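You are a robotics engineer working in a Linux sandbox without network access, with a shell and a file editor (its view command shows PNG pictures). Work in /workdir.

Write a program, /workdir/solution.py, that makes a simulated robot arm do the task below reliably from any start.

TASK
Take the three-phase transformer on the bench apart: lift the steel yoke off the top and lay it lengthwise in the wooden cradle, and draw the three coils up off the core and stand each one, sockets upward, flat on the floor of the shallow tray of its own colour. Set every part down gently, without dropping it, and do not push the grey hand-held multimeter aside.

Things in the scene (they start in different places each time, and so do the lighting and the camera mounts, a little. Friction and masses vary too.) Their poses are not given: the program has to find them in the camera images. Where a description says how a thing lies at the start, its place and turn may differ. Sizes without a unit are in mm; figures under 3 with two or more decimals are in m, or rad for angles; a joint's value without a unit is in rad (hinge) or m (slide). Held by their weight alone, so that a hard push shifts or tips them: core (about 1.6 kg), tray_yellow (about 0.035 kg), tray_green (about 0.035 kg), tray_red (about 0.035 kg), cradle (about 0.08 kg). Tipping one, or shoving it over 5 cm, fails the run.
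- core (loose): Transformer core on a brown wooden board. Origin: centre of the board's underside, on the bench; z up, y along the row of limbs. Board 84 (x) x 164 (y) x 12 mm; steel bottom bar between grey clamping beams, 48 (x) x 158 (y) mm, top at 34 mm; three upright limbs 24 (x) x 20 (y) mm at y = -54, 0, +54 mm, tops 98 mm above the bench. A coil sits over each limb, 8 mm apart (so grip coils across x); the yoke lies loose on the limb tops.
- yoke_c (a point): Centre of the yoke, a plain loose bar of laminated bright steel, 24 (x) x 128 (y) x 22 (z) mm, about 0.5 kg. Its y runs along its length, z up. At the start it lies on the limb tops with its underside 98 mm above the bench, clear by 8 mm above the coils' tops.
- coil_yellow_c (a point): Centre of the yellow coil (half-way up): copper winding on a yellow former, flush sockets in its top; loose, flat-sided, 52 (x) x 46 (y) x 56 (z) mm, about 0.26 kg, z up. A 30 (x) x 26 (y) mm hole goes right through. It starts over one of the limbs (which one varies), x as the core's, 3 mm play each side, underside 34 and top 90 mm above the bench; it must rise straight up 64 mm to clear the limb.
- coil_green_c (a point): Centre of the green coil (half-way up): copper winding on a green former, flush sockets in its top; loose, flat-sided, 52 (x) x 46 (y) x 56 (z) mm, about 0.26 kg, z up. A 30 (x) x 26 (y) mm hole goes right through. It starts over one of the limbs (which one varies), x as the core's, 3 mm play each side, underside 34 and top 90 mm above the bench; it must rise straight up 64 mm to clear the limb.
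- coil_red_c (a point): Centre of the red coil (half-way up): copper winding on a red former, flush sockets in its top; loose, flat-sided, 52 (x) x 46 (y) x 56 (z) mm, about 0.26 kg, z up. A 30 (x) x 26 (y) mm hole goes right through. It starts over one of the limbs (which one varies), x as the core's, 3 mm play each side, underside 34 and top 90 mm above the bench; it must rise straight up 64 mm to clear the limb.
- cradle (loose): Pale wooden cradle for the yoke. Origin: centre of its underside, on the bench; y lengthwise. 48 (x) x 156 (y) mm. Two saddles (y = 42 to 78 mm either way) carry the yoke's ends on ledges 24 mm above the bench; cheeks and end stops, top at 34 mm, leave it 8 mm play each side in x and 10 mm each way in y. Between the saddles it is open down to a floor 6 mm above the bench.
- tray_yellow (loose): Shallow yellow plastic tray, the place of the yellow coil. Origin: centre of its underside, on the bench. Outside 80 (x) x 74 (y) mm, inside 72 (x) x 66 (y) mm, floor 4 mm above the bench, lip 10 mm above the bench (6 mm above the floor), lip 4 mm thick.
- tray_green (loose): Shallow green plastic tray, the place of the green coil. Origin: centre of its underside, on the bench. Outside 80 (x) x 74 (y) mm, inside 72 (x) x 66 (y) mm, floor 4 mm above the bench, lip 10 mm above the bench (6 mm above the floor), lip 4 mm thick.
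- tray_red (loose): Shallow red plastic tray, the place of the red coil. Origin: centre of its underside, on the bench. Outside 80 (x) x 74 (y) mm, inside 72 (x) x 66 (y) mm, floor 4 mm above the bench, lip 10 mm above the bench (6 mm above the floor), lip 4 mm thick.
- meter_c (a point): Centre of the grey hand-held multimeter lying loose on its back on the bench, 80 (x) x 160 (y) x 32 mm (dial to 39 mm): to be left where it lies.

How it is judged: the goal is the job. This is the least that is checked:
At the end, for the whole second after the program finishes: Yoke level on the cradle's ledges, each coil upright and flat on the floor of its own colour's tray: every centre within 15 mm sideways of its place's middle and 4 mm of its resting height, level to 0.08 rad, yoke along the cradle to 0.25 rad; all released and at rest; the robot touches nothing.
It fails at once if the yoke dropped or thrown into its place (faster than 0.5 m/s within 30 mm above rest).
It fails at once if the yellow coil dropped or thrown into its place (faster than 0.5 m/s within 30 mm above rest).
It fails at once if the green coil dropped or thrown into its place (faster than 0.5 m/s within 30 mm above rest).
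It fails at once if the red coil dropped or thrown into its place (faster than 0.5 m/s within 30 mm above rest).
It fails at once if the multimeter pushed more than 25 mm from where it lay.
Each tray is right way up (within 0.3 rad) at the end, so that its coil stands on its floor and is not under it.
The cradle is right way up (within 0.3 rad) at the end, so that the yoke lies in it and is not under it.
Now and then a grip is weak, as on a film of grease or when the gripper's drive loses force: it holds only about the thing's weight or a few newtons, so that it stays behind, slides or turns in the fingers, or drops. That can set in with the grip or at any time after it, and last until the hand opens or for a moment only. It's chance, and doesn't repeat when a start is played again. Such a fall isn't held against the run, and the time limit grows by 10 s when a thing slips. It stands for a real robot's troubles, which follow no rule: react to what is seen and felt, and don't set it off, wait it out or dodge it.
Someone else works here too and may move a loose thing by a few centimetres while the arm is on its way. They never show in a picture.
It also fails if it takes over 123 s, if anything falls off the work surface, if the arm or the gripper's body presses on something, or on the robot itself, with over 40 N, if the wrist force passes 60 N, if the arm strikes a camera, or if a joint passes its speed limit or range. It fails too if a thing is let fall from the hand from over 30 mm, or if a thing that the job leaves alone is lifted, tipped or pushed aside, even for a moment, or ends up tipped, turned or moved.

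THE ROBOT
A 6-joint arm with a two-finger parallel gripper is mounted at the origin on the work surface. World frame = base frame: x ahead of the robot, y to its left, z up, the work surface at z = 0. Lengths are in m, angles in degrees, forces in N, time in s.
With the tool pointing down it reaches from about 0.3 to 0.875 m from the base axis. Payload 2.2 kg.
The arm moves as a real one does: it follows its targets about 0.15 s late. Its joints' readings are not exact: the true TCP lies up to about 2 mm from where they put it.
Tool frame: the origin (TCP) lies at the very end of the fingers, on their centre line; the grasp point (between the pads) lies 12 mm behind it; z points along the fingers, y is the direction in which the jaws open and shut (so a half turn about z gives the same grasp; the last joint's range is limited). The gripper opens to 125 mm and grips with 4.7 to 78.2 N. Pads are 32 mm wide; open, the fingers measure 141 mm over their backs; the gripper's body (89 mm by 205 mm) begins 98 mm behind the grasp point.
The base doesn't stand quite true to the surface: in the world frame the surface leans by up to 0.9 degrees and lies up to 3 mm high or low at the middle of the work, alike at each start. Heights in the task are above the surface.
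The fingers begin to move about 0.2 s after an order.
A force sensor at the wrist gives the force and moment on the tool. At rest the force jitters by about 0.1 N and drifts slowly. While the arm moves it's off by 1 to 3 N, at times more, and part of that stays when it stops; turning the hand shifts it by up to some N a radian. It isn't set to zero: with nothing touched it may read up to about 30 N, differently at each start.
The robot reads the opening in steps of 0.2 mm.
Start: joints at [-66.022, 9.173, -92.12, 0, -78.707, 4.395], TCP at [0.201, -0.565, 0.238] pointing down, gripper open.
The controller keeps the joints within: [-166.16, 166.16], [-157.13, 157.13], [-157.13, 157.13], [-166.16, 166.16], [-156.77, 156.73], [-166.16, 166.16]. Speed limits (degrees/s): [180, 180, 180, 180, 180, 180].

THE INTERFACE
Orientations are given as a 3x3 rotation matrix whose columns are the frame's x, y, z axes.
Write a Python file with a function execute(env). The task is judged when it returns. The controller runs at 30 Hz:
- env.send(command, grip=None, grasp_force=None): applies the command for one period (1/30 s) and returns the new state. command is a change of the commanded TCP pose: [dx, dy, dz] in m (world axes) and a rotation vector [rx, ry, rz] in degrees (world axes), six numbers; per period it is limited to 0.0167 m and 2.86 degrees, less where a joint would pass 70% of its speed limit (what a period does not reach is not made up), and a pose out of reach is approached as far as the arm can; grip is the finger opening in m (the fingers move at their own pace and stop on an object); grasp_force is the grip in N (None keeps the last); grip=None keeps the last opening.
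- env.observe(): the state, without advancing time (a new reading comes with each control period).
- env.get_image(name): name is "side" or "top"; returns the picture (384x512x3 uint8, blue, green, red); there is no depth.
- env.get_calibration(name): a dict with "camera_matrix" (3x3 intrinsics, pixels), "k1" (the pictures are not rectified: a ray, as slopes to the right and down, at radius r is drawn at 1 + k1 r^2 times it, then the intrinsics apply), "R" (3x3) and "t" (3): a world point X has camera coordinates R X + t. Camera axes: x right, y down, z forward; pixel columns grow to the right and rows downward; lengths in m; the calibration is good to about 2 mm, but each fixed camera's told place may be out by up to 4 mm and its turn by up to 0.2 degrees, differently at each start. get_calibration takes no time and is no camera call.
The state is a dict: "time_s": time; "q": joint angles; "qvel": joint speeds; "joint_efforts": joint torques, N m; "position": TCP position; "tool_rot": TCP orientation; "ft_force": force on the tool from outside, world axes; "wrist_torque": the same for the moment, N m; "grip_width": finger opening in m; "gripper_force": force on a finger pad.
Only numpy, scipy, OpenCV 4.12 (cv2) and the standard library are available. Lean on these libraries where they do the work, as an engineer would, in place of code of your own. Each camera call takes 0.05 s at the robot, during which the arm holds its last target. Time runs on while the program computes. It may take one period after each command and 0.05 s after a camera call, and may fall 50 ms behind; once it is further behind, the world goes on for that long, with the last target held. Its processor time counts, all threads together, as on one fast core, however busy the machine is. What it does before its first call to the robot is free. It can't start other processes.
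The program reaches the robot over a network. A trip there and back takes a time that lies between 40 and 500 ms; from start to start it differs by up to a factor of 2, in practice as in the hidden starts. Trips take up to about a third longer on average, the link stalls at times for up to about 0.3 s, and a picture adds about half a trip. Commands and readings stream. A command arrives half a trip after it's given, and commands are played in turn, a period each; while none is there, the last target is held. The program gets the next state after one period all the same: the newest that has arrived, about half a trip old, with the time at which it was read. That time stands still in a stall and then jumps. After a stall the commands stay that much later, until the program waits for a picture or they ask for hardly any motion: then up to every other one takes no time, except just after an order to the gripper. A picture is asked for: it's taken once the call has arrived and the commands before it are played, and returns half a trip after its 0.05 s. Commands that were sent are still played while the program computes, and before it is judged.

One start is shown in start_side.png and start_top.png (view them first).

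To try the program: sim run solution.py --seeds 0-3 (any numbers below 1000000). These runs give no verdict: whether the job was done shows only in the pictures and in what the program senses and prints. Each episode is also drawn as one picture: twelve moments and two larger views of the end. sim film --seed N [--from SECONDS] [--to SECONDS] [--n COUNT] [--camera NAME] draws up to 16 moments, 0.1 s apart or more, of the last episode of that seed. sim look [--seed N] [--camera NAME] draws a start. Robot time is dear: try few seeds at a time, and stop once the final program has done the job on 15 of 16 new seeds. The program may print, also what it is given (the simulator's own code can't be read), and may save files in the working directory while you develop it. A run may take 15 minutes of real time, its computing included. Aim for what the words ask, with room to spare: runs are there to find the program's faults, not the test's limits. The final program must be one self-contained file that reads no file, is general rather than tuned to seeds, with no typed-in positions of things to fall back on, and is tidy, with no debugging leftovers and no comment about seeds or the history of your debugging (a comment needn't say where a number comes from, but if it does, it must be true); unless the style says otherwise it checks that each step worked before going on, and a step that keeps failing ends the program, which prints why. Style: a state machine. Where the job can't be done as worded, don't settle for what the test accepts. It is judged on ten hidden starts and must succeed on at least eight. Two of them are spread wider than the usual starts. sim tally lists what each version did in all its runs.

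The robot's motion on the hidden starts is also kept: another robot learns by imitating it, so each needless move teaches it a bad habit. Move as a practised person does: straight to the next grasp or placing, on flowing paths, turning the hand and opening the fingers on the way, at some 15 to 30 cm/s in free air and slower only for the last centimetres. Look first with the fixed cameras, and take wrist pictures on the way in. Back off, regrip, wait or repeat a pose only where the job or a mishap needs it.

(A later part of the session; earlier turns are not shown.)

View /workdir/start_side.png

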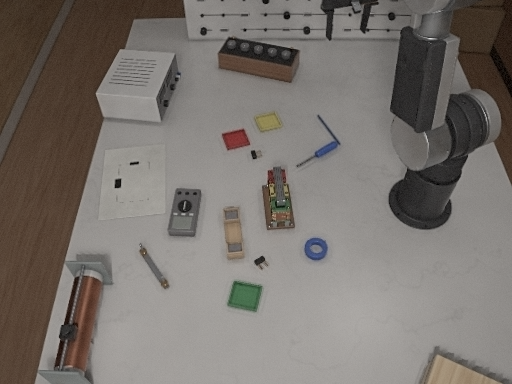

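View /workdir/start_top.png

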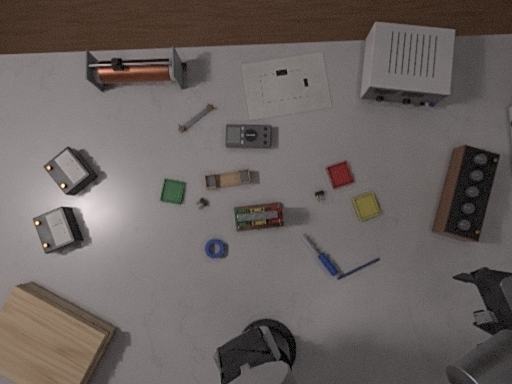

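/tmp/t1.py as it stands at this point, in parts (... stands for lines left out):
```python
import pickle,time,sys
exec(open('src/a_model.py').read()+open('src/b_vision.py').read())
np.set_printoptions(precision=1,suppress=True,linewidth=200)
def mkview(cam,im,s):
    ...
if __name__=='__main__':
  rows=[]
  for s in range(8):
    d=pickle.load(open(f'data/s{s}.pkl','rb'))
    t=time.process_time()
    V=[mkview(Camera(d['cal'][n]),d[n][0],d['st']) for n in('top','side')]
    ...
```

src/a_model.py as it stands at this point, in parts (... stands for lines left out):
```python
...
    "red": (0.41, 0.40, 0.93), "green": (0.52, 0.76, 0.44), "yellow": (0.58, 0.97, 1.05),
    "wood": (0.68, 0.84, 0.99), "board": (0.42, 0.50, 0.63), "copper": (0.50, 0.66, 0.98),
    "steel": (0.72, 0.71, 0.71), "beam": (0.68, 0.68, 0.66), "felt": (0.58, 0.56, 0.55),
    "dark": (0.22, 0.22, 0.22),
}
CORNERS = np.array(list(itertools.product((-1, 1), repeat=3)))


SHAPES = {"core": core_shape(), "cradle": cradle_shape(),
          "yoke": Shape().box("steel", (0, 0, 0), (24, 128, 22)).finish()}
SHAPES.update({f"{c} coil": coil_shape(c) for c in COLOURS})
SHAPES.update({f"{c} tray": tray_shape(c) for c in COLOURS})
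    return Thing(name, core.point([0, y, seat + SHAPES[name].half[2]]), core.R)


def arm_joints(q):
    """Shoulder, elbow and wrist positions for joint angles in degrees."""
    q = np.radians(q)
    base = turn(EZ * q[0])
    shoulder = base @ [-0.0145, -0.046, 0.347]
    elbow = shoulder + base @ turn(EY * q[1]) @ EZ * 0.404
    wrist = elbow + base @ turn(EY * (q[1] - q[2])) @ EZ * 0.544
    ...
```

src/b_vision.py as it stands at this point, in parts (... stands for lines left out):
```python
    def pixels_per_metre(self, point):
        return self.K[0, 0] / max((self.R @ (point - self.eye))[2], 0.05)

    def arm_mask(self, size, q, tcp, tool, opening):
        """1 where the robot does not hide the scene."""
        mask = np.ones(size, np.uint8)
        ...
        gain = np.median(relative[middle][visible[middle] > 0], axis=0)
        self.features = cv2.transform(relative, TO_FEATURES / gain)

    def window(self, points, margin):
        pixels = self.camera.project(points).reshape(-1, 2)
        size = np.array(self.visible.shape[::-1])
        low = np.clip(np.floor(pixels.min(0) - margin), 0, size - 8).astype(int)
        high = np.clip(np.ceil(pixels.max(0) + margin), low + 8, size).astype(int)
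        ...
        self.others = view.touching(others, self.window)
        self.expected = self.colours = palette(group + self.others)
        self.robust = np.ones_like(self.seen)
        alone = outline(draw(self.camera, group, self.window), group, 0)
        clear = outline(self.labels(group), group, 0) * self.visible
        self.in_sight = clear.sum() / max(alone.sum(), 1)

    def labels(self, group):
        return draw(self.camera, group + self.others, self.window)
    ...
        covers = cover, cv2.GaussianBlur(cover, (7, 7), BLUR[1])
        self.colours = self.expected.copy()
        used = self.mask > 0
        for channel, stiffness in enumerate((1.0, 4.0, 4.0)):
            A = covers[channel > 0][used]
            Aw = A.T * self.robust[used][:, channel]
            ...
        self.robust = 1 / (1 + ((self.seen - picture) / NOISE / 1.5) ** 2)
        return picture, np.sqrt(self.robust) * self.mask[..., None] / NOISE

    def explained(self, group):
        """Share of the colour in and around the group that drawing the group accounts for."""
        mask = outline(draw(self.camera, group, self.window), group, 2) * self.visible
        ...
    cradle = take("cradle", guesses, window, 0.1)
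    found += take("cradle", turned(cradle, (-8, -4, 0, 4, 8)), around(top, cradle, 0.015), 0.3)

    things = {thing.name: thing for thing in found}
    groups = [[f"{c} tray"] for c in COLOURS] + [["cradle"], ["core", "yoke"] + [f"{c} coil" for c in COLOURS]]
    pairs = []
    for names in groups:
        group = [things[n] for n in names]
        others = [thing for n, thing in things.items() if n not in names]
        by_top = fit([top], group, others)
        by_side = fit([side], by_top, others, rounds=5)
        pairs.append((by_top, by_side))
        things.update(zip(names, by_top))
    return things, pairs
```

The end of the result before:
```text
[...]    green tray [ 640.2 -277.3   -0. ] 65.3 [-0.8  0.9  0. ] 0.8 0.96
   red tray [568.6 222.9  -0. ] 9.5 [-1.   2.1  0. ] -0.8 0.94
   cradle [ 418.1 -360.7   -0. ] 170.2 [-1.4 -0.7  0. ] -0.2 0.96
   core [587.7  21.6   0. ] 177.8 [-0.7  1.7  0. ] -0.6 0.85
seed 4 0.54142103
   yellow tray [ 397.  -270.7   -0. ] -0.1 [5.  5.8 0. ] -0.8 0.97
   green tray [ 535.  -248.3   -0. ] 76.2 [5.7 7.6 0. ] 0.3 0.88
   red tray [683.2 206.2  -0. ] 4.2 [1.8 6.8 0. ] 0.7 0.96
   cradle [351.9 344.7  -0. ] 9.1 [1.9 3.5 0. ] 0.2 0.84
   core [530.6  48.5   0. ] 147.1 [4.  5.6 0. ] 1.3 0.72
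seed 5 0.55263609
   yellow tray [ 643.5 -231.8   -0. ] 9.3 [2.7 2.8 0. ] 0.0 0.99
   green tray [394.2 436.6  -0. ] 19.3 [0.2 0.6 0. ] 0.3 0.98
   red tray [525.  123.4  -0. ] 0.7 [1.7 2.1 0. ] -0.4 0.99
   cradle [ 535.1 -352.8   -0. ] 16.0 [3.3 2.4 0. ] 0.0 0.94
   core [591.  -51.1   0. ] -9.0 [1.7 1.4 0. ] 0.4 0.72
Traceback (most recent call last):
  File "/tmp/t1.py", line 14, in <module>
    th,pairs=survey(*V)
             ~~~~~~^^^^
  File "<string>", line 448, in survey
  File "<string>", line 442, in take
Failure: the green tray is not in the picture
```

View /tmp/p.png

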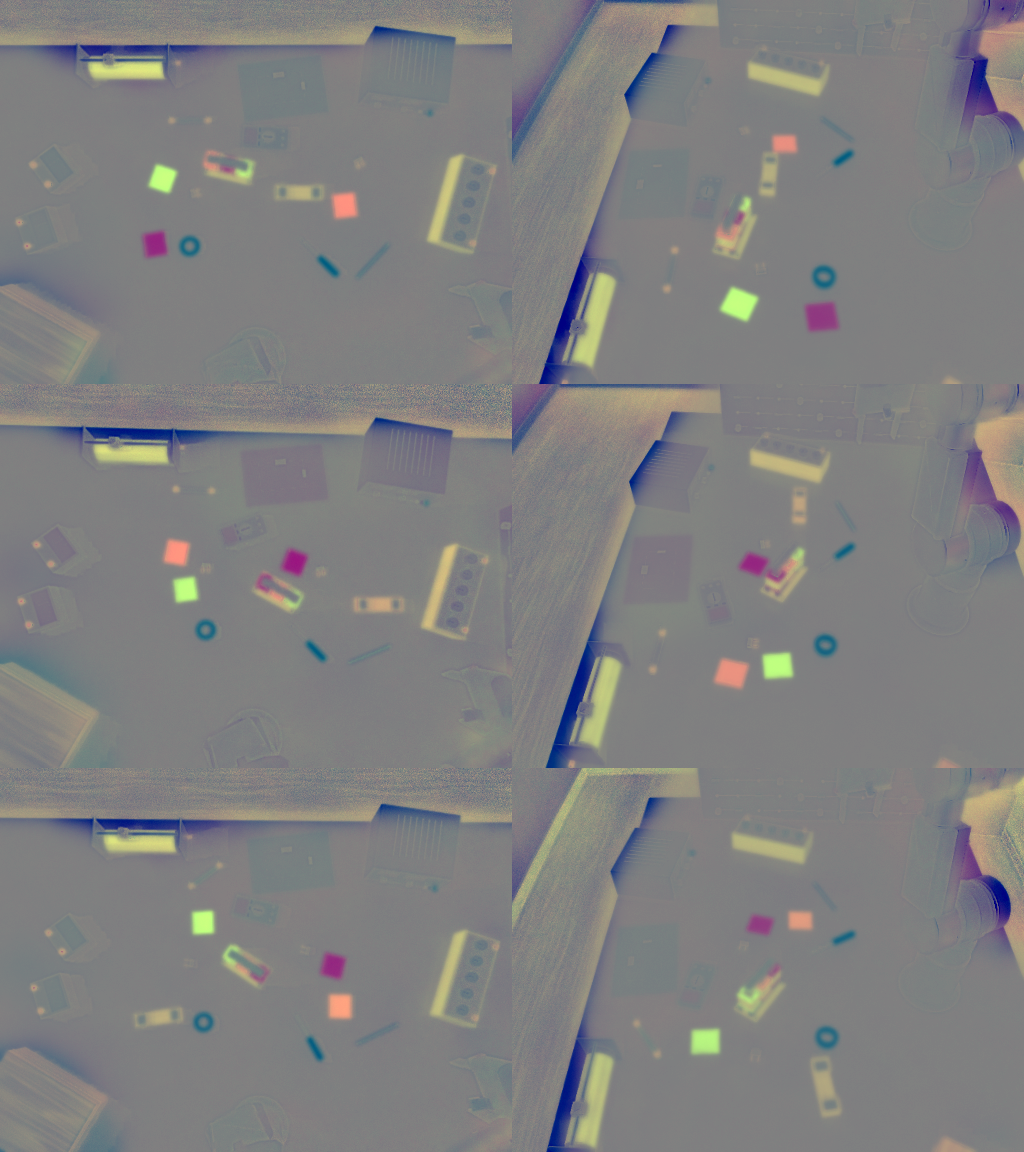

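```bash
cd /workdir; cat > /tmp/t2.py <<'E'
import sys;sys.path.insert(0,'/tmp')
from t1 import *
log,ims,cal=pickle.load(open('data/probe.pkl','rb'))
C=[Camera(cal[n]) for n in('top','side')]
T=[];M=[]
for i,k in [(2,1),(3,1),(4,1),(5,1),(6,1),(7,1),(8,1),(10,1),(0,0),(7,0),(8,0),(0,1)]:
    s=ims[i][2];tcp=(s['position']-BENCH_ORIGIN)@BENCH_AXES;R=BENCH_AXES.T@s['tool_rot']
    c=np.rint(C[k].project(tcp-0.04*R[:,2]))
    im=cv2.resize(cv2.getRectSubPix(ims[i][k],(61,61),tuple(c)),None,fx=7,fy=7,interpolation=cv2.INTER_CUBIC)
    for sg in(-1,1):
      for x in(-.016,.016):
        for y in (0,.008):
          for z in (0,-.03,-.06):
            p=(C[k].project(tcp+R@[x,sg*(s['grip_width']/2+y),z])-c+30.5)*7
            cv2.circle(im,tuple(p.astype(int)),1,(0,0,255),-1)
    T.append(im)
cv2.imwrite('/tmp/p.png',np.vstack([np.hstack(T[i:i+4]) for i in(0,4,8)]))
for i in (1,3,5,7,8,10):
    r=[]
    for k in(0,1):
        v=mkview(C[k],ims[i][k],ims[i][2]);im=ims[i][k].copy()
        cv2.drawContours(im,cv2.findContours(1-v.visible.astype('u1'),cv2.RETR_LIST,1)[0],-1,(0,0,255));r.append(im)
    M.append(np.hstack(r))
cv2.imwrite('/tmp/q.png',np.vstack([np.hstack(M[i:i+2]) for i in(0,2,4)]))
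E
python3 /tmp/t2.py
```

View /tmp/p.png

View /tmp/q.png

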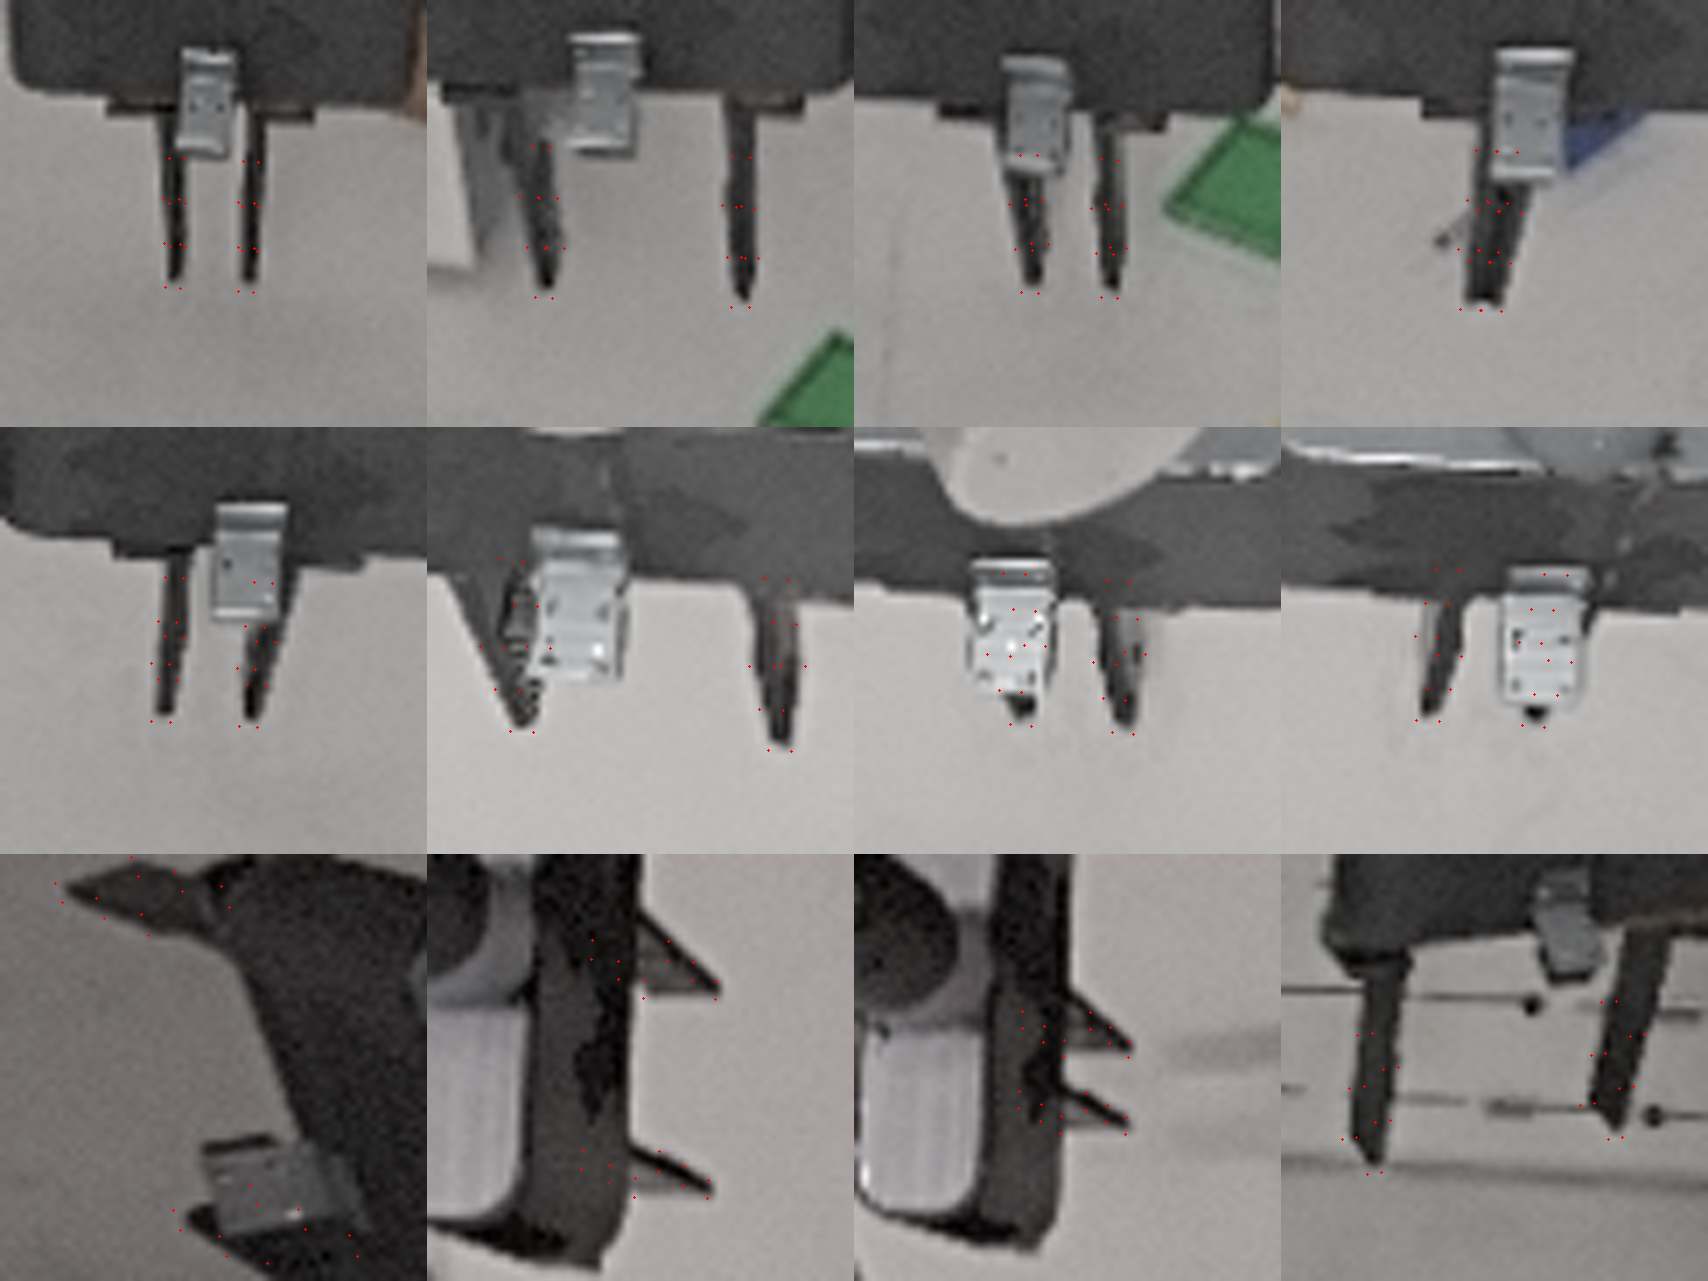

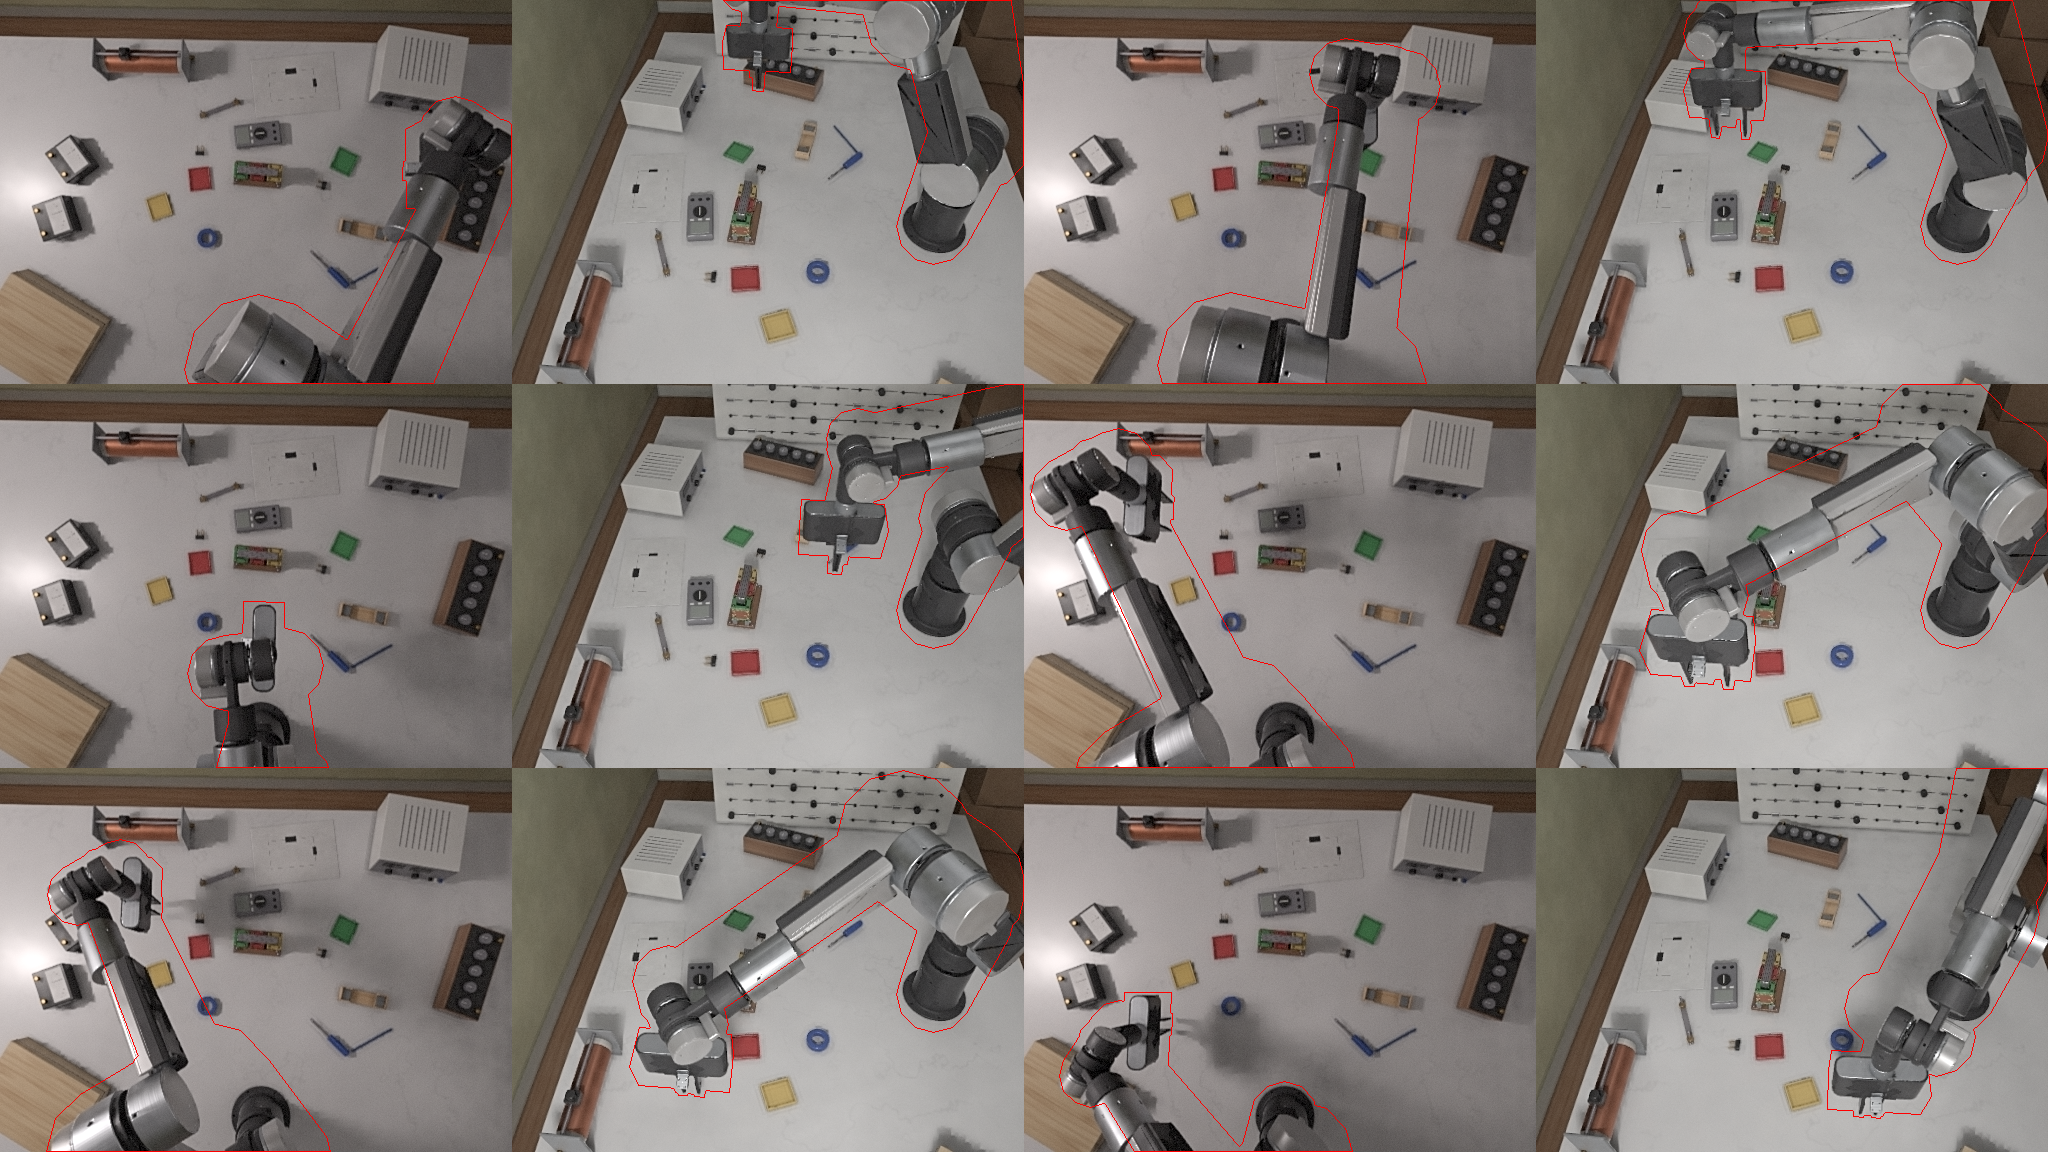

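```bash
cd /workdir; python3 - <<'E'
import re
s=open('src/a_model.py').read()
s=s.replace('''"dark": (0.22, 0.22, 0.22),''','''"dark": (0.22, 0.22, 0.22), "finger": (0.2, 0.2, 0.2),''')
s=s.replace('''          "yoke": Shape().box("steel", (0, 0, 0), (24, 128, 22)).finish()}''','''          "yoke": Shape().box("steel", (0, 0, 0), (24, 128, 22)).finish(),
          "finger": Shape().box("finger", (0, 0, -28), (26, 6, 56)).finish()}''')
s=s.replace('''def arm_joints(q):''','''def fingers(tcp, tool, opening):
    return [Thing("finger", tcp + tool[:, 1] * side * (opening / 2 + 3 * MM), tool) for side in (-1, 1)]


# Centre and half size, in the tool frame, of the gripper's body and the bracket on it.
HAND_BLOCKS = [((0, 0, -0.155), (0.047, 0.105, 0.048)), ((-0.065, 0, -0.125), (0.025, 0.018, 0.03))]


def arm_joints(q):''')
s=s.replace('[-0.0145, -0.046, 0.347]','[0, 0, 0.347]')
open('src/a_model.py','w').write(s)
s=open('src/b_vision.py').read()
a=s.index('    def arm_mask');b=s.index('    def window(')
s=s[:a]+'''    def hide(self, mask, points):
        hull = cv2.convexHull(np.rint(self.project(points)).astype(np.int32))
        cv2.fillConvexPoly(mask, hull, 0)

    def past_arm(self, q, tcp, tool):
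        """Mask of what the arm and the gripper's body leave in sight."""
        mask = np.ones(PICTURE, np.float32)
        ring = np.array([(np.cos(a), np.sin(a), 0) for a in np.arange(12) * np.pi / 6]) @ self.R
        shoulder, elbow, wrist = arm_joints(q)
        side = turn(EZ * np.radians(q[0])) @ EY
        links = [(shoulder, np.zeros(3), 0.11), (shoulder + 0.1 * side, elbow + 0.1 * side, 0.1),
                 (elbow - 0.02 * side, elbow + 0.15 * side, 0.1), (elbow, wrist, 0.056),
                 (wrist + 0.03 * side, wrist - 0.06 * side, 0.062),
                 (tcp - 0.42 * tool[:, 2], tcp - 0.2 * tool[:, 2], 0.052)]
        for a, b, radius in links:
            self.hide(mask, np.vstack([a + ring * radius, b + ring * radius]))
        for centre, half in HAND_BLOCKS:
            self.hide(mask, tcp + (centre + CORNERS * half) @ tool.T)
        return mask


def bare_bench(image):
    """Smooth picture of the bench without the things on it."""
    small = cv2.resize(image, (128, 96), interpolation=cv2.INTER_AREA).astype(np.float32)
    usual = np.median(small[25:75, 30:100], axis=(0, 1))
    features = cv2.transform(small, TO_FEATURES / usual)
    bare = (np.hypot(features[..., 1], features[..., 2]) < 0.06) & (np.abs(features[..., 0] - 1.1) < 0.35)
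    weight = bare[..., None].repeat(3, 2).astype(np.float32)
    smooth = ((cv2.GaussianBlur(small * weight, (0, 0), 6) + 0.01 * usual)
              / (cv2.GaussianBlur(weight, (0, 0), 6) + 0.01))
    return cv2.resize(smooth, PICTURE[::-1])


class View:
    """One picture, as features relative to the bare bench, and a mask of what is in sight."""

    def __init__(self, camera, features, visible):
        self.camera, self.features, self.visible = camera, features, visible

    @classmethod
    def of(cls, camera, image, visible):
        if camera.bench is None:
            camera.bench = bare_bench(image)
        relative = image / camera.bench
        middle = np.s_[100:300:5, 120:400:5]
        gain = np.median(relative[middle][visible[middle] > 0], axis=0)
        return cls(camera, cv2.transform(relative, TO_FEATURES / gain), visible)

    def without(self, outlines):
        visible = self.visible.copy()
        for points in outlines:
            self.camera.hide(visible, points)
        return View(self.camera, self.features, visible)

    def in_sight(self, group):
        points = np.vstack([thing.point(thing.shape.quads.reshape(-1, 3) * (0.8, 0.8, 1)) for thing in group])
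        pixels = np.rint(self.camera.project(points)).astype(int)
        inside = ((pixels >= 0) & (pixels < PICTURE[::-1])).all(1)
        return self.visible[pixels[inside, 1], pixels[inside, 0]].sum() / len(points)

'''+s[b:]
s=s.replace("FINE = 4  ","PICTURE = (384, 512)\nFINE = 4  ")
s=s.replace("np.array(self.visible.shape[::-1])","np.array(PICTURE[::-1])")
s=s.replace('''        alone = outline(draw(self.camera, group, self.window), group, 0)
        clear = outline(self.labels(group), group, 0) * self.visible
        self.in_sight = clear.sum() / max(alone.sum(), 1)
''','')
s=s.replace('''    def explained(self''','''    def misfit(self, group):
        """Robust error of the drawing over the whole patch, with the colours fitted."""
        self.compare(group)
        self.compare(group)
        strain = (((self.colours - self.expected) / NOISE / 1.5) ** 2 @ STIFFNESS).sum()
        return strain - (np.log(self.robust).sum(-1) * self.visible).sum()

    def explained(self''')
s=s.replace("enumerate((1.0, 4.0, 4.0))","enumerate(STIFFNESS)").replace("PICTURE = (384","STIFFNESS = np.array([1.0, 4.0, 4.0])   # hold of the expected colours on the fitted ones, in pixels\nPICTURE = (384")
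a=s.index('    things = {thing.name: thing for thing in found}')
s=s[:a]+'''    things = {thing.name: thing for thing in found}
    groups = [[f"{c} tray"] for c in COLOURS] + [["cradle"], ["core", "yoke"] + [f"{c} coil" for c in COLOURS]]
    sightings = []
    for names in groups:
        group, others = split(things, names)
        by_top = fit([top], group, others)
        by_side = fit([side], by_top, others, rounds=5)
        if "tray" in names[0]:
            by_top, by_side = min(
                zip(turned(by_top, (0, 90)), turned(by_side, (0, 90))),
                key=lambda pair: sum(Patch(view, seen, others).misfit(other) for view, seen, other
                                     in zip((top, side), (by_top, by_side), pair)))
        sightings.append((by_top, by_side))
        things.update(zip(names, by_top))

    for (by_top, by_side), place in zip(sightings, reconcile((top.camera, side.camera), sightings)):
        twist = np.r_[place - by_top[0].p, turn_between(by_top[0].R, by_side[0].R) / 2]
        things.update((thing.name, thing) for thing in moved(by_top, twist))
    for name in groups[-1][1:]:
        things[name], = fit([top, side], *split(things, [name]), rounds=2, pull=3.0)
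    return things


def split(things, names):
    return [things[n] for n in names], [thing for n, thing in things.items() if n not in names]


def reconcile(cameras, sightings):
    """Correct the cameras' mounts until they agree on the things; return the things' places."""
    heights = np.array([np.mean([thing.hull() for thing in seen[0]], (0, 1)) * EZ for seen in sightings])
    places = np.array([[group[0].p for group in seen] for seen in sightings])
    pixels = [camera.project(places[:, k] + heights) for k, camera in enumerate(cameras)]
    spread = np.r_[[2.5 * MM] * 3, [0.0018] * 3]

    def unpack(x):
        return x[:12].reshape(2, 6) * spread, places.mean(1) + np.insert(x[12:].reshape(-1, 2), 2, 0, 1) * MM

    def errors(x):
        mounts, points = unpack(x)
        misses = [camera.project(points + heights, mount[:3], mount[3:]) - seen
                  for camera, mount, seen in zip(cameras, mounts, pixels)]
        return np.r_[np.ravel(misses) / 0.2, x[:12]]

    mounts, points = unpack(least_squares(errors, np.zeros(12 + 2 * len(places)), loss="soft_l1",
                                          f_scale=2.0, max_nfev=8).x)
    for camera, mount in zip(cameras, mounts):
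        camera.eye, camera.R = camera.eye + mount[:3], turn(mount[3:]) @ camera.R
    return points


def track(views, group, others):
    """Find a group again at or near its last place; None if it is not there."""
    view = max(views, key=lambda v: v.in_sight(group))
    window = around(view, group, 0.07)
    score, near = search(view, [group], others, window)
    if score < 0.3 or np.linalg.norm(near[0].p - group[0].p) > 6 * MM:
        score, near = max((search(v, turned(group, range(-24, 25, 8)), others, around(v, group, 0.08))
                           for v in views), key=lambda result: result[0])
        near = fit(views, near, others, rounds=8)
    else:
        near = fit(views, group, others, rounds=6)
    view = max(views, key=lambda v: v.in_sight(near))
    good = view.in_sight(near) > 0.25 and Patch(view, near, others).explained(near) > 0.45
    return near if good else None
'''
open('src/b_vision.py','w').write(s)
E
cat > src/c_robot.py <<'E'


# ---------------------------------------------------------------- motion

# A hand pose is (x, y, z, yaw, tilt): tilt leans the fingers about the jaws' axis.
START_TCP = np.array([0.201, -0.565, 0.238])    # the robot's home position, base frame
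WRIST_RANGE = np.radians(161)
SPEED, ACCELERATION, TURN_RATE = 0.30, 1.0, np.radians(70)


def tool_rotation(pose):
    return turn(EZ * pose[3]) @ turn(EX * np.pi) @ turn(EY * pose[4])


def raised(pose, z):
    return np.r_[pose[:2], z, pose[3:]]


def wrist_angle(pose):
    """The last joint's angle for a hand that points down."""
    return np.arctan2(pose[1], pose[0]) + np.arcsin(0.046 / max(np.hypot(*pose[:2]), 0.1)) - pose[3]


def trajectory(poses, speeds, rounding=0.03, end_speed=0.0):
    """Poses, a period apart, along straight legs with rounded corners and a speed limit each."""
    poses = np.array(poses, float)
    weight = np.r_[1, 1, 1, [SPEED / TURN_RATE] * 2]
    lengths = np.linalg.norm(np.diff(poses * weight, axis=0), axis=1)
    keep = lengths > 0.2 * MM
    if not keep.any():
        return poses[-1:]
    poses, speeds, lengths = poses[np.r_[True, keep]], np.array(speeds)[keep], lengths[keep]
    room = lengths / 2
    room[[0, -1]] = lengths[[0, -1]] * 0.999
    cuts = np.r_[0, np.minimum(rounding, np.minimum(room[:-1], room[1:])), 0]
    ways = np.diff(poses, axis=0) / lengths[:, None]
    points, limits = [], []
    u = np.linspace(0, 1, 24, endpoint=False)[:, None]
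    for i, way in enumerate(ways):
        a, b = poses[i] + way * cuts[i], poses[i + 1] - way * cuts[i + 1]
        points.append(a + (b - a) * u)
        limits += [speeds[i]] * len(u)
        if i + 1 < len(ways):
            c = poses[i + 1] + ways[i + 1] * cuts[i + 1]
            points.append((1 - u) ** 2 * b + 2 * u * (1 - u) * poses[i + 1] + u ** 2 * c)
            bend = np.linalg.norm(ways[i + 1][:3] - way[:3]) + 1e-6
            limits += [min(speeds[i], speeds[i + 1], np.sqrt(2 * ACCELERATION * cuts[i + 1] / bend))] * len(u)
    points = np.vstack(points + [poses[-1:]])
    moves = np.diff(points * weight, axis=0)
    steps = np.maximum(np.linalg.norm(moves[:, :3], axis=1), np.linalg.norm(moves[:, 3:], axis=1)) + 1e-9
    v = np.r_[0, limits[1:], end_speed]
    for i in range(len(steps)):
        v[i + 1] = min(v[i + 1], np.sqrt(v[i] ** 2 + 2 * ACCELERATION * steps[i]))
    for i in reversed(range(len(steps))):
        v[i] = min(v[i], np.sqrt(v[i + 1] ** 2 + 2 * ACCELERATION * steps[i]))
    times = np.r_[0, np.cumsum(2 * steps / (v[:-1] + v[1:]))]
    count = int(np.ceil(times[-1] / DT))
    ticks = np.arange(-1, count + 3) * times[-1] / count
    path = np.array([np.interp(ticks, times, column) for column in points.T]).T
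    return (path[:-2] + 2 * path[1:-1] + path[2:])[1:] / 4


class Robot:
    """The arm in the frame that the cameras agree on."""

    def __init__(self, env):
        self.env = env
        self.offset = np.zeros(3)       # where the cameras see the hand, less where the joints put it
        self.time = -1.0
        self.opening = self.squeeze = None
        self.read(env.observe())
        yaw = np.arctan2(self.tool[1, 0], self.tool[0, 0])
        self.pose = np.r_[(START_TCP - BENCH_ORIGIN) @ BENCH_AXES, yaw, 0.0]
        self.target = START_TCP, tool_rotation(self.pose)
        self.unloaded = self.force

    def read(self, state):
        self.fresh = state["time_s"] > self.time
        self.time, self.q, self.width = state["time_s"], state["q"], state["grip_width"]
        self.tcp = (state["position"] - BENCH_ORIGIN) @ BENCH_AXES + self.offset
        self.tool = BENCH_AXES.T @ state["tool_rot"]
        self.force = np.array(state["ft_force"])
        self.pad_force = state["gripper_force"]

    def shift_frame(self, change):
        self.offset = self.offset + change
        self.tcp = self.tcp + change
        self.pose = self.pose + np.r_[change, 0, 0]

    def step(self, pose=None):
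        self.pose = self.pose if pose is None else pose
        p, R = self.target
        move = BENCH_ORIGIN + BENCH_AXES @ (self.pose[:3] - self.offset) - p
        spin = turn_between(R, BENCH_AXES @ tool_rotation(self.pose))
        move = unit(move) * min(np.linalg.norm(move), 0.016)
        spin = unit(spin) * min(np.linalg.norm(spin), np.radians(2.8))
        self.target = p + move, turn(spin) @ R
        self.read(self.env.send(np.r_[move, np.degrees(spin)], self.opening, self.squeeze))

    def wait(self, seconds, until=lambda: False):
        for _ in range(round(seconds / DT)):
            self.step()
            if until():
                return True
        return False

    def move(self, poses, speeds, trouble=lambda: None, **shape):
        """Follow a path; if trouble() names something, brake along the path and return it."""
        path = trajectory([self.pose, *poses], speeds, **shape)
        for i, pose in enumerate(path):
            self.step(pose)
            event = trouble()
            if event == "lost":
                for at in i + np.cumsum(np.linspace(1, 0, 8)[1:-1]):
                    self.step(np.array([np.interp(at, range(len(path)), column) for column in path.T]))
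            if event:
                return event
        return None

    def touch_down(self, lowest, press, speed=0.016):
        """Creep down until something pushes back with the given force; True if it does."""
        stale = 0
        for _ in range(240):
            if self.force[2] - self.unloaded[2] > press:
                self.step(raised(self.pose, max(self.pose[2], self.tcp[2] - 0.5 * MM)))
                return True
            if self.tcp[2] < lowest or self.pose[2] < lowest - 8 * MM:
                break
            stale = 0 if self.fresh else stale + 1
            self.step(raised(self.pose, self.pose[2] - speed * DT * (stale < 2)))
        return False
E
cat > src/d_job.py <<'E'


# ---------------------------------------------------------------- the job

PLACE_OF = {"yoke": "cradle", **{f"{c} coil": f"{c} tray" for c in COLOURS}}
GRIP_FORCE = 20.0


def resting(name, place):
    floor = CRADLE_LEDGE if name == "yoke" else TRAY_FLOOR
    return Thing(name, place.point([0, 0, floor + SHAPES[name].half[2]]), place.R)


def heading(axis):
    return np.arctan2(axis[1], axis[0])


class Job:
    def __init__(self, env):
        self.env = env
        self.robot = Robot(env)
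        self.cameras = {name: Camera(env.get_calibration(name)) for name in ("top", "side")}
        self.things = {}
        self.on_core = set(PLACE_OF)
        self.placed = set()
        self.sightings = 0
        self.name = None

    def run(self):
        state = self.survey
        while state:
            log(f"{self.robot.time:.2f} {state.__name__} {self.name}")
            state = state()

    def sight(self, camera):
        robot = self.robot
        return View(camera, None, camera.past_arm(robot.q, robot.tcp, robot.tool))

    def picture(self, name):
        image = self.env.get_image(name)
        self.robot.read(self.env.observe())
        return View.of(self.cameras[name], image, self.sight(self.cameras[name]).visible)

    def hand_outlines(self, held=None):
        robot = self.robot
        grown = CORNERS * (0.02, 0.008, 0.056) - EZ * 0.053
        outlines = [finger.point(grown) for finger in fingers(robot.tcp, robot.tool, robot.width)]
        if held:
            outlines.append(held.point(held.shape.hull + CORNERS * 4 * MM))
        return outlines

    def relocate(self, names, views, held=None):
        group, others = split(self.things, names)
        others = [o for o in others if not held or o.name != held.name]
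        sights = {n: self.sight(c).without(self.hand_outlines(held)).in_sight(group) for n, c in self.cameras.items()}
        order = sorted(sights, key=lambda n: -sights[n] - (n in views))
        found = None
        for n in order:
            if n not in views:
                views[n] = self.picture(n)
            used = [v.without(self.hand_outlines(held)) for v in views.values()]
            if sights[n] < 0.55 and len(views) < 2:
                continue
            found = track(used, group, others)
            if found:
                break
        if not found:
            raise Failure("lost " + names[0])
        shift = found[0].p - group[0].p
        spin = turn_between(group[0].R, found[0].R)[2]
        log("   relocate", names[0], {k: round(float(v), 2) for k, v in sights.items()}, list(views), shift * 1e3, np.degrees(spin).round(1))
        if np.linalg.norm(shift) > 2.5 * MM or abs(spin) > 0.05:
            self.things.update(zip(names, found))

    def align(self, view):
        robot = self.robot
        pair = fingers(robot.tcp, robot.tool, robot.width)
        seen = fit([view], pair, list(self.things.values()), SLIDE[:2], rounds=5)
        miss = seen[0].p - pair[0].p
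        log("   fingers", miss * 1e3, (miss + robot.offset) * 1e3)
        self.sightings += 1
        robot.shift_frame(miss * (1, 0, 0) / (self.sightings + 0.2))

    def survey(self):
        self.things = survey(self.picture("top"), self.picture("side"))
        return self.choose

    def choose(self):
        left = [n for n in PLACE_OF if n not in self.placed]
        if not left:
            return self.check
        self.name = "yoke" if "yoke" in left else min(
            left, key=lambda n: np.linalg.norm(self.things[n].p - self.things[PLACE_OF[n]].p))
        return self.approach

    def plan(self):
        part = self.things[self.name]
        goal = resting(self.name, self.things[PLACE_OF[self.name]])
        below = EZ * (8 if self.name == "yoke" else 4) * MM
        options = []
        for k, m in itertools.product(range(-3, 3), repeat=2):
            pick = np.r_[part.p - below, heading(part.R[:, 0]) + (k + 0.5) * np.pi, 0]
            place = np.r_[goal.p - below, heading(goal.R[:, 0]) + (m + 0.5) * np.pi, 0]
            if max(abs(wrist_angle(pick)), abs(wrist_angle(place))) < WRIST_RANGE:
                options.append((abs(pick[3] - self.robot.pose[3]) + abs(place[3] - pick[3]), pick, place))
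        _, self.pick, self.place = min(options, key=lambda o: o[0])

    def approach(self):
        robot = self.robot
        self.plan()
        top = (0.12 if "yoke" in self.on_core else LIMB_TOP) + 0.03
        poses = [raised(self.pick, top + 0.035), raised(self.pick, top)]
        if robot.pose[2] < 0.12:
            poses.insert(0, raised(robot.pose, 0.135))
        first = robot.opening is None

        def open_up():
            if first or robot.tcp[2] > 0.07:
                robot.opening = 0.095
        robot.move(poses, [SPEED] * len(poses), open_up, rounding=0.05)
        views = {"side": self.picture("side")}
        self.relocate(["core", *self.on_core], views)
        self.align(views["side"])
        return self.grasp

    def grasp(self):
        robot = self.robot
        self.plan()
        robot.move([raised(self.pick, robot.pose[2] - 0.01), self.pick], [0.15, 0.15], rounding=0.01)
        robot.opening, robot.squeeze = 0.0, GRIP_FORCE
        robot.wait(0.2)
        robot.unloaded = robot.force
        robot.wait(1.5, lambda: robot.pad_force > 0.6 * GRIP_FORCE)
        robot.wait(0.1)
        self.width = robot.width
        log("   grip", robot.width, robot.pad_force, robot.force - robot.unloaded, (robot.tcp - self.pick[:3]) * 1e3)
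        part = self.things[self.name]
        self.in_hand = (part.p - self.pick[:3]) @ tool_rotation(self.pick), tool_rotation(self.pick).T @ part.R
        return self.carry

    def held(self):
        robot = self.robot
        return Thing(self.name, robot.tcp + robot.tool @ self.in_hand[0], robot.tool @ self.in_hand[1])

    def trouble(self):
        if self.robot.width < self.width - 6 * MM:
            return "lost"

    def carry(self):
        robot = self.robot
        hang = self.pick[2] - self.things[self.name].hull()[:, 2].min()
        clear = LIMB_TOP + hang + (0.012 if self.name == "yoke" else 0.022)
        poses = [raised(self.pick, clear + 0.03), raised(self.place, hang + 0.1), raised(self.place, self.place[2] + 0.05)]
        self.on_core.discard(self.name)
        if robot.move(poses, [0.16, SPEED, SPEED], self.trouble):
            return self.lost
        views = {}
        self.relocate([PLACE_OF[self.name]], views, self.held())
        return self.set_down

    def set_down(self):
        robot = self.robot
        goal = resting(self.name, self.things[PLACE_OF[self.name]])
        yaw = heading(goal.R[:, 0]) + np.pi / 2
        yaw += np.round((self.place[3] - yaw) / np.pi) * np.pi
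        self.place = np.r_[goal.p[:2], self.place[2], yaw, 0]
        z = self.place[2]
        if robot.move([raised(self.place, robot.pose[2] - 0.012), raised(self.place, z + 0.004)], [0.15, 0.12], self.trouble,
                      rounding=0.01, end_speed=0.016):
            return self.lost
        touched = robot.touch_down(z - 0.006, 2.5)
        log("   touch", touched, (robot.tcp - self.place[:3]) * 1e3, robot.force - robot.unloaded)
        robot.opening = self.width + 0.024
        robot.wait(1.0, lambda: robot.width > self.width + 3 * MM)
        self.things[self.name] = goal
        self.placed.add(self.name)
        return self.choose

    def lost(self):
        self.robot.opening = 0.095
        self.robot.wait(0.5)
        self.picture("top"), self.picture("side")
        self.robot.move([raised(self.robot.pose, 0.2), np.r_[0.3, -0.45, 0.25, -1.57, 0]], [SPEED] * 2)
        self.robot.wait(0.3)
        self.picture("top"), self.picture("side")

    def check(self):
        self.robot.move([raised(self.robot.pose, 0.17)], [SPEED])
        self.picture("top"), self.picture("side")


def execute(env):
    try:
        Job(env).run()
    except Failure as why:
        print("Stopped:", why)
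E
cat > src/z_dev.py <<'E'


import pickle, time, os
np.set_printoptions(precision=1, suppress=True, linewidth=200)
def log(*a): print(*a)
class Rec:
    def __init__(s, env): s.e=env; s.log=[]; s.ims=[]
    def send(s,c,g=None,f=None):
        st=s.e.send(c,g,f); s.log.append((c,g,f,st)); return st
    def observe(s): return s.e.observe()
    def get_calibration(s,n): return s.e.get_calibration(n)
    def get_image(s,n):
        im=s.e.get_image(n); J=s.job
        s.ims.append(dict(cam=n,im=im,st=s.e.observe(),things={k:(t.p,t.R) for k,t in J.things.items()},name=J.name,offset=J.robot.offset,cams={k:(c.eye,c.R) for k,c in J.cameras.items()},on_core=set(J.on_core),in_hand=getattr(J,'in_hand',None))); return im
def execute(env):
    r=Rec(env); r.job=Job(r)
    try: r.job.run()
    except Failure as why: print("Stopped:",why)
    finally:
        f=f'data/r{int(time.time()*1000)%10**8}.pkl'; print(f)
        pickle.dump(dict(log=r.log,ims=r.ims,cal={n:env.get_calibration(n) for n in('top','side')}),open(f,'wb'))
E
cat > build.sh <<'E'
cat src/a_model.py src/b_vision.py src/c_robot.py src/d_job.py > /tmp/core.py
cat /tmp/core.py src/z_dev.py > dev.py
E
sh build.sh
cat > /tmp/t1.py <<'E'
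import pickle,time,sys,glob
exec(open('dev.py').read())
def pose_of(s): return (s['position']-BENCH_ORIGIN)@BENCH_AXES,BENCH_AXES.T@s['tool_rot']
def mkview(cam,im,s,off=0):
    p,R=pose_of(s)
    return View.of(cam,im,cam.past_arm(s['q'],p+off,R))
INV=np.linalg.inv(TO_FEATURES)
def show(f,n=220): return cv2.resize((f@INV.T*200).clip(0,255).astype('u1'),(n,n),interpolation=cv2.INTER_CUBIC)
if __name__=='__main__':
  rows=[]
  for s in range(8):
    d=pickle.load(open(f'data/s{s}.pkl','rb'))
    t=time.process_time()
    V=[mkview(Camera(d['cal'][n]),d[n][0],d['st']) for n in('top','side')]
    th=survey(*V)
    print('seed',s,time.process_time()-t)
    c=th['core']
    print('  ',[(k,round(np.degrees(turn_between(np.eye(3),t.R)[2]))) for k,t in th.items() if k not in PLACE_OF])
    print('  ',*[(c.local(th[k].p)[:2]*1e3,np.degrees(turn_between(c.R,th[k].R))[2:]) for k in PLACE_OF])
    r=[]
    for names in (['core',*PLACE_OF],['cradle']):
      g,o=split(th,names)
      for v in V:
        P=Patch(v,g,o);P.compare(g);pic,_=P.compare(g);r+=[show(P.seen),show(pic)]
    rows.append(np.hstack(r))
  cv2.imwrite('/tmp/p.png',np.vstack(rows))
E
OMP_NUM_THREADS=1 python3 /tmp/t1.py | sed 's/array//g'
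```

View /tmp/p.png

```text
seed 0 0.6771108800000001
   [('red tray', 164), ('green tray', 10), ('yellow tray', 6), ('core', 168), ('cradle', -1)]
   (([-1.1, -1.3]), ([0.8])) (([  0.2, -53.9]), ([-1.2])) (([ 0.9, -0.5]), ([-1.2])) (([ 1.4, 53.2]), ([0.4]))
seed 1 0.641781699
   [('red tray', 17), ('green tray', 8), ('yellow tray', 158), ('core', 172), ('cradle', 26)]
   (([ 0.5, -1.4]), ([0.3])) (([ -0.9, -54.3]), ([-0.5])) (([0. , 0.3]), ([-3.2])) (([-0.6, 54. ]), ([0.8]))
seed 2 0.6332557400000001
   [('red tray', 10), ('green tray', 162), ('yellow tray', -8), ('core', -27), ('cradle', 1)]
   (([ 1.1, -0.6]), ([-0.6])) (([-1.1, -0.1]), ([-1.2])) (([-0.2, 54.1]), ([0.6])) (([ -0.4, -52.9]), ([-0.1]))
seed 3 0.60617988
   [('red tray', 9), ('green tray', 156), ('yellow tray', 20), ('core', 177), ('cradle', 170)]
   (([-0. , -0.2]), ([-1.4])) (([ 0.4, 53.6]), ([0.8])) (([  0.1, -54.1]), ([0.2])) (([-0.1, -1. ]), ([1.1]))
seed 4 0.60946072
   [('red tray', 5), ('green tray', 166), ('yellow tray', 0), ('core', 148), ('cradle', 9)]
   (([-0.2,  0.1]), ([-0.5])) (([ 0.2, -1.2]), ([-0.3])) (([-0.1, 52.5]), ([-0.1])) (([  0.3, -54.6]), ([-1.]))
seed 5 0.6043547899999995
   [('red tray', 1), ('green tray', 19), ('yellow tray', 10), ('core', -9), ('cradle', 16)]
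   (([-0.5,  0.2]), ([-1.2])) (([  1.5, -52.5]), ([0.6])) (([0. , 0.4]), ([-1.8])) (([ 0.1, 54.3]), ([-0.]))
Traceback (most recent call last):
  File "/tmp/t1.py", line 15, in <module>
    th=survey(*V)
  File "<string>", line 489, in survey
  File "<string>", line 483, in take
Failure: the green tray is not in the picture
```

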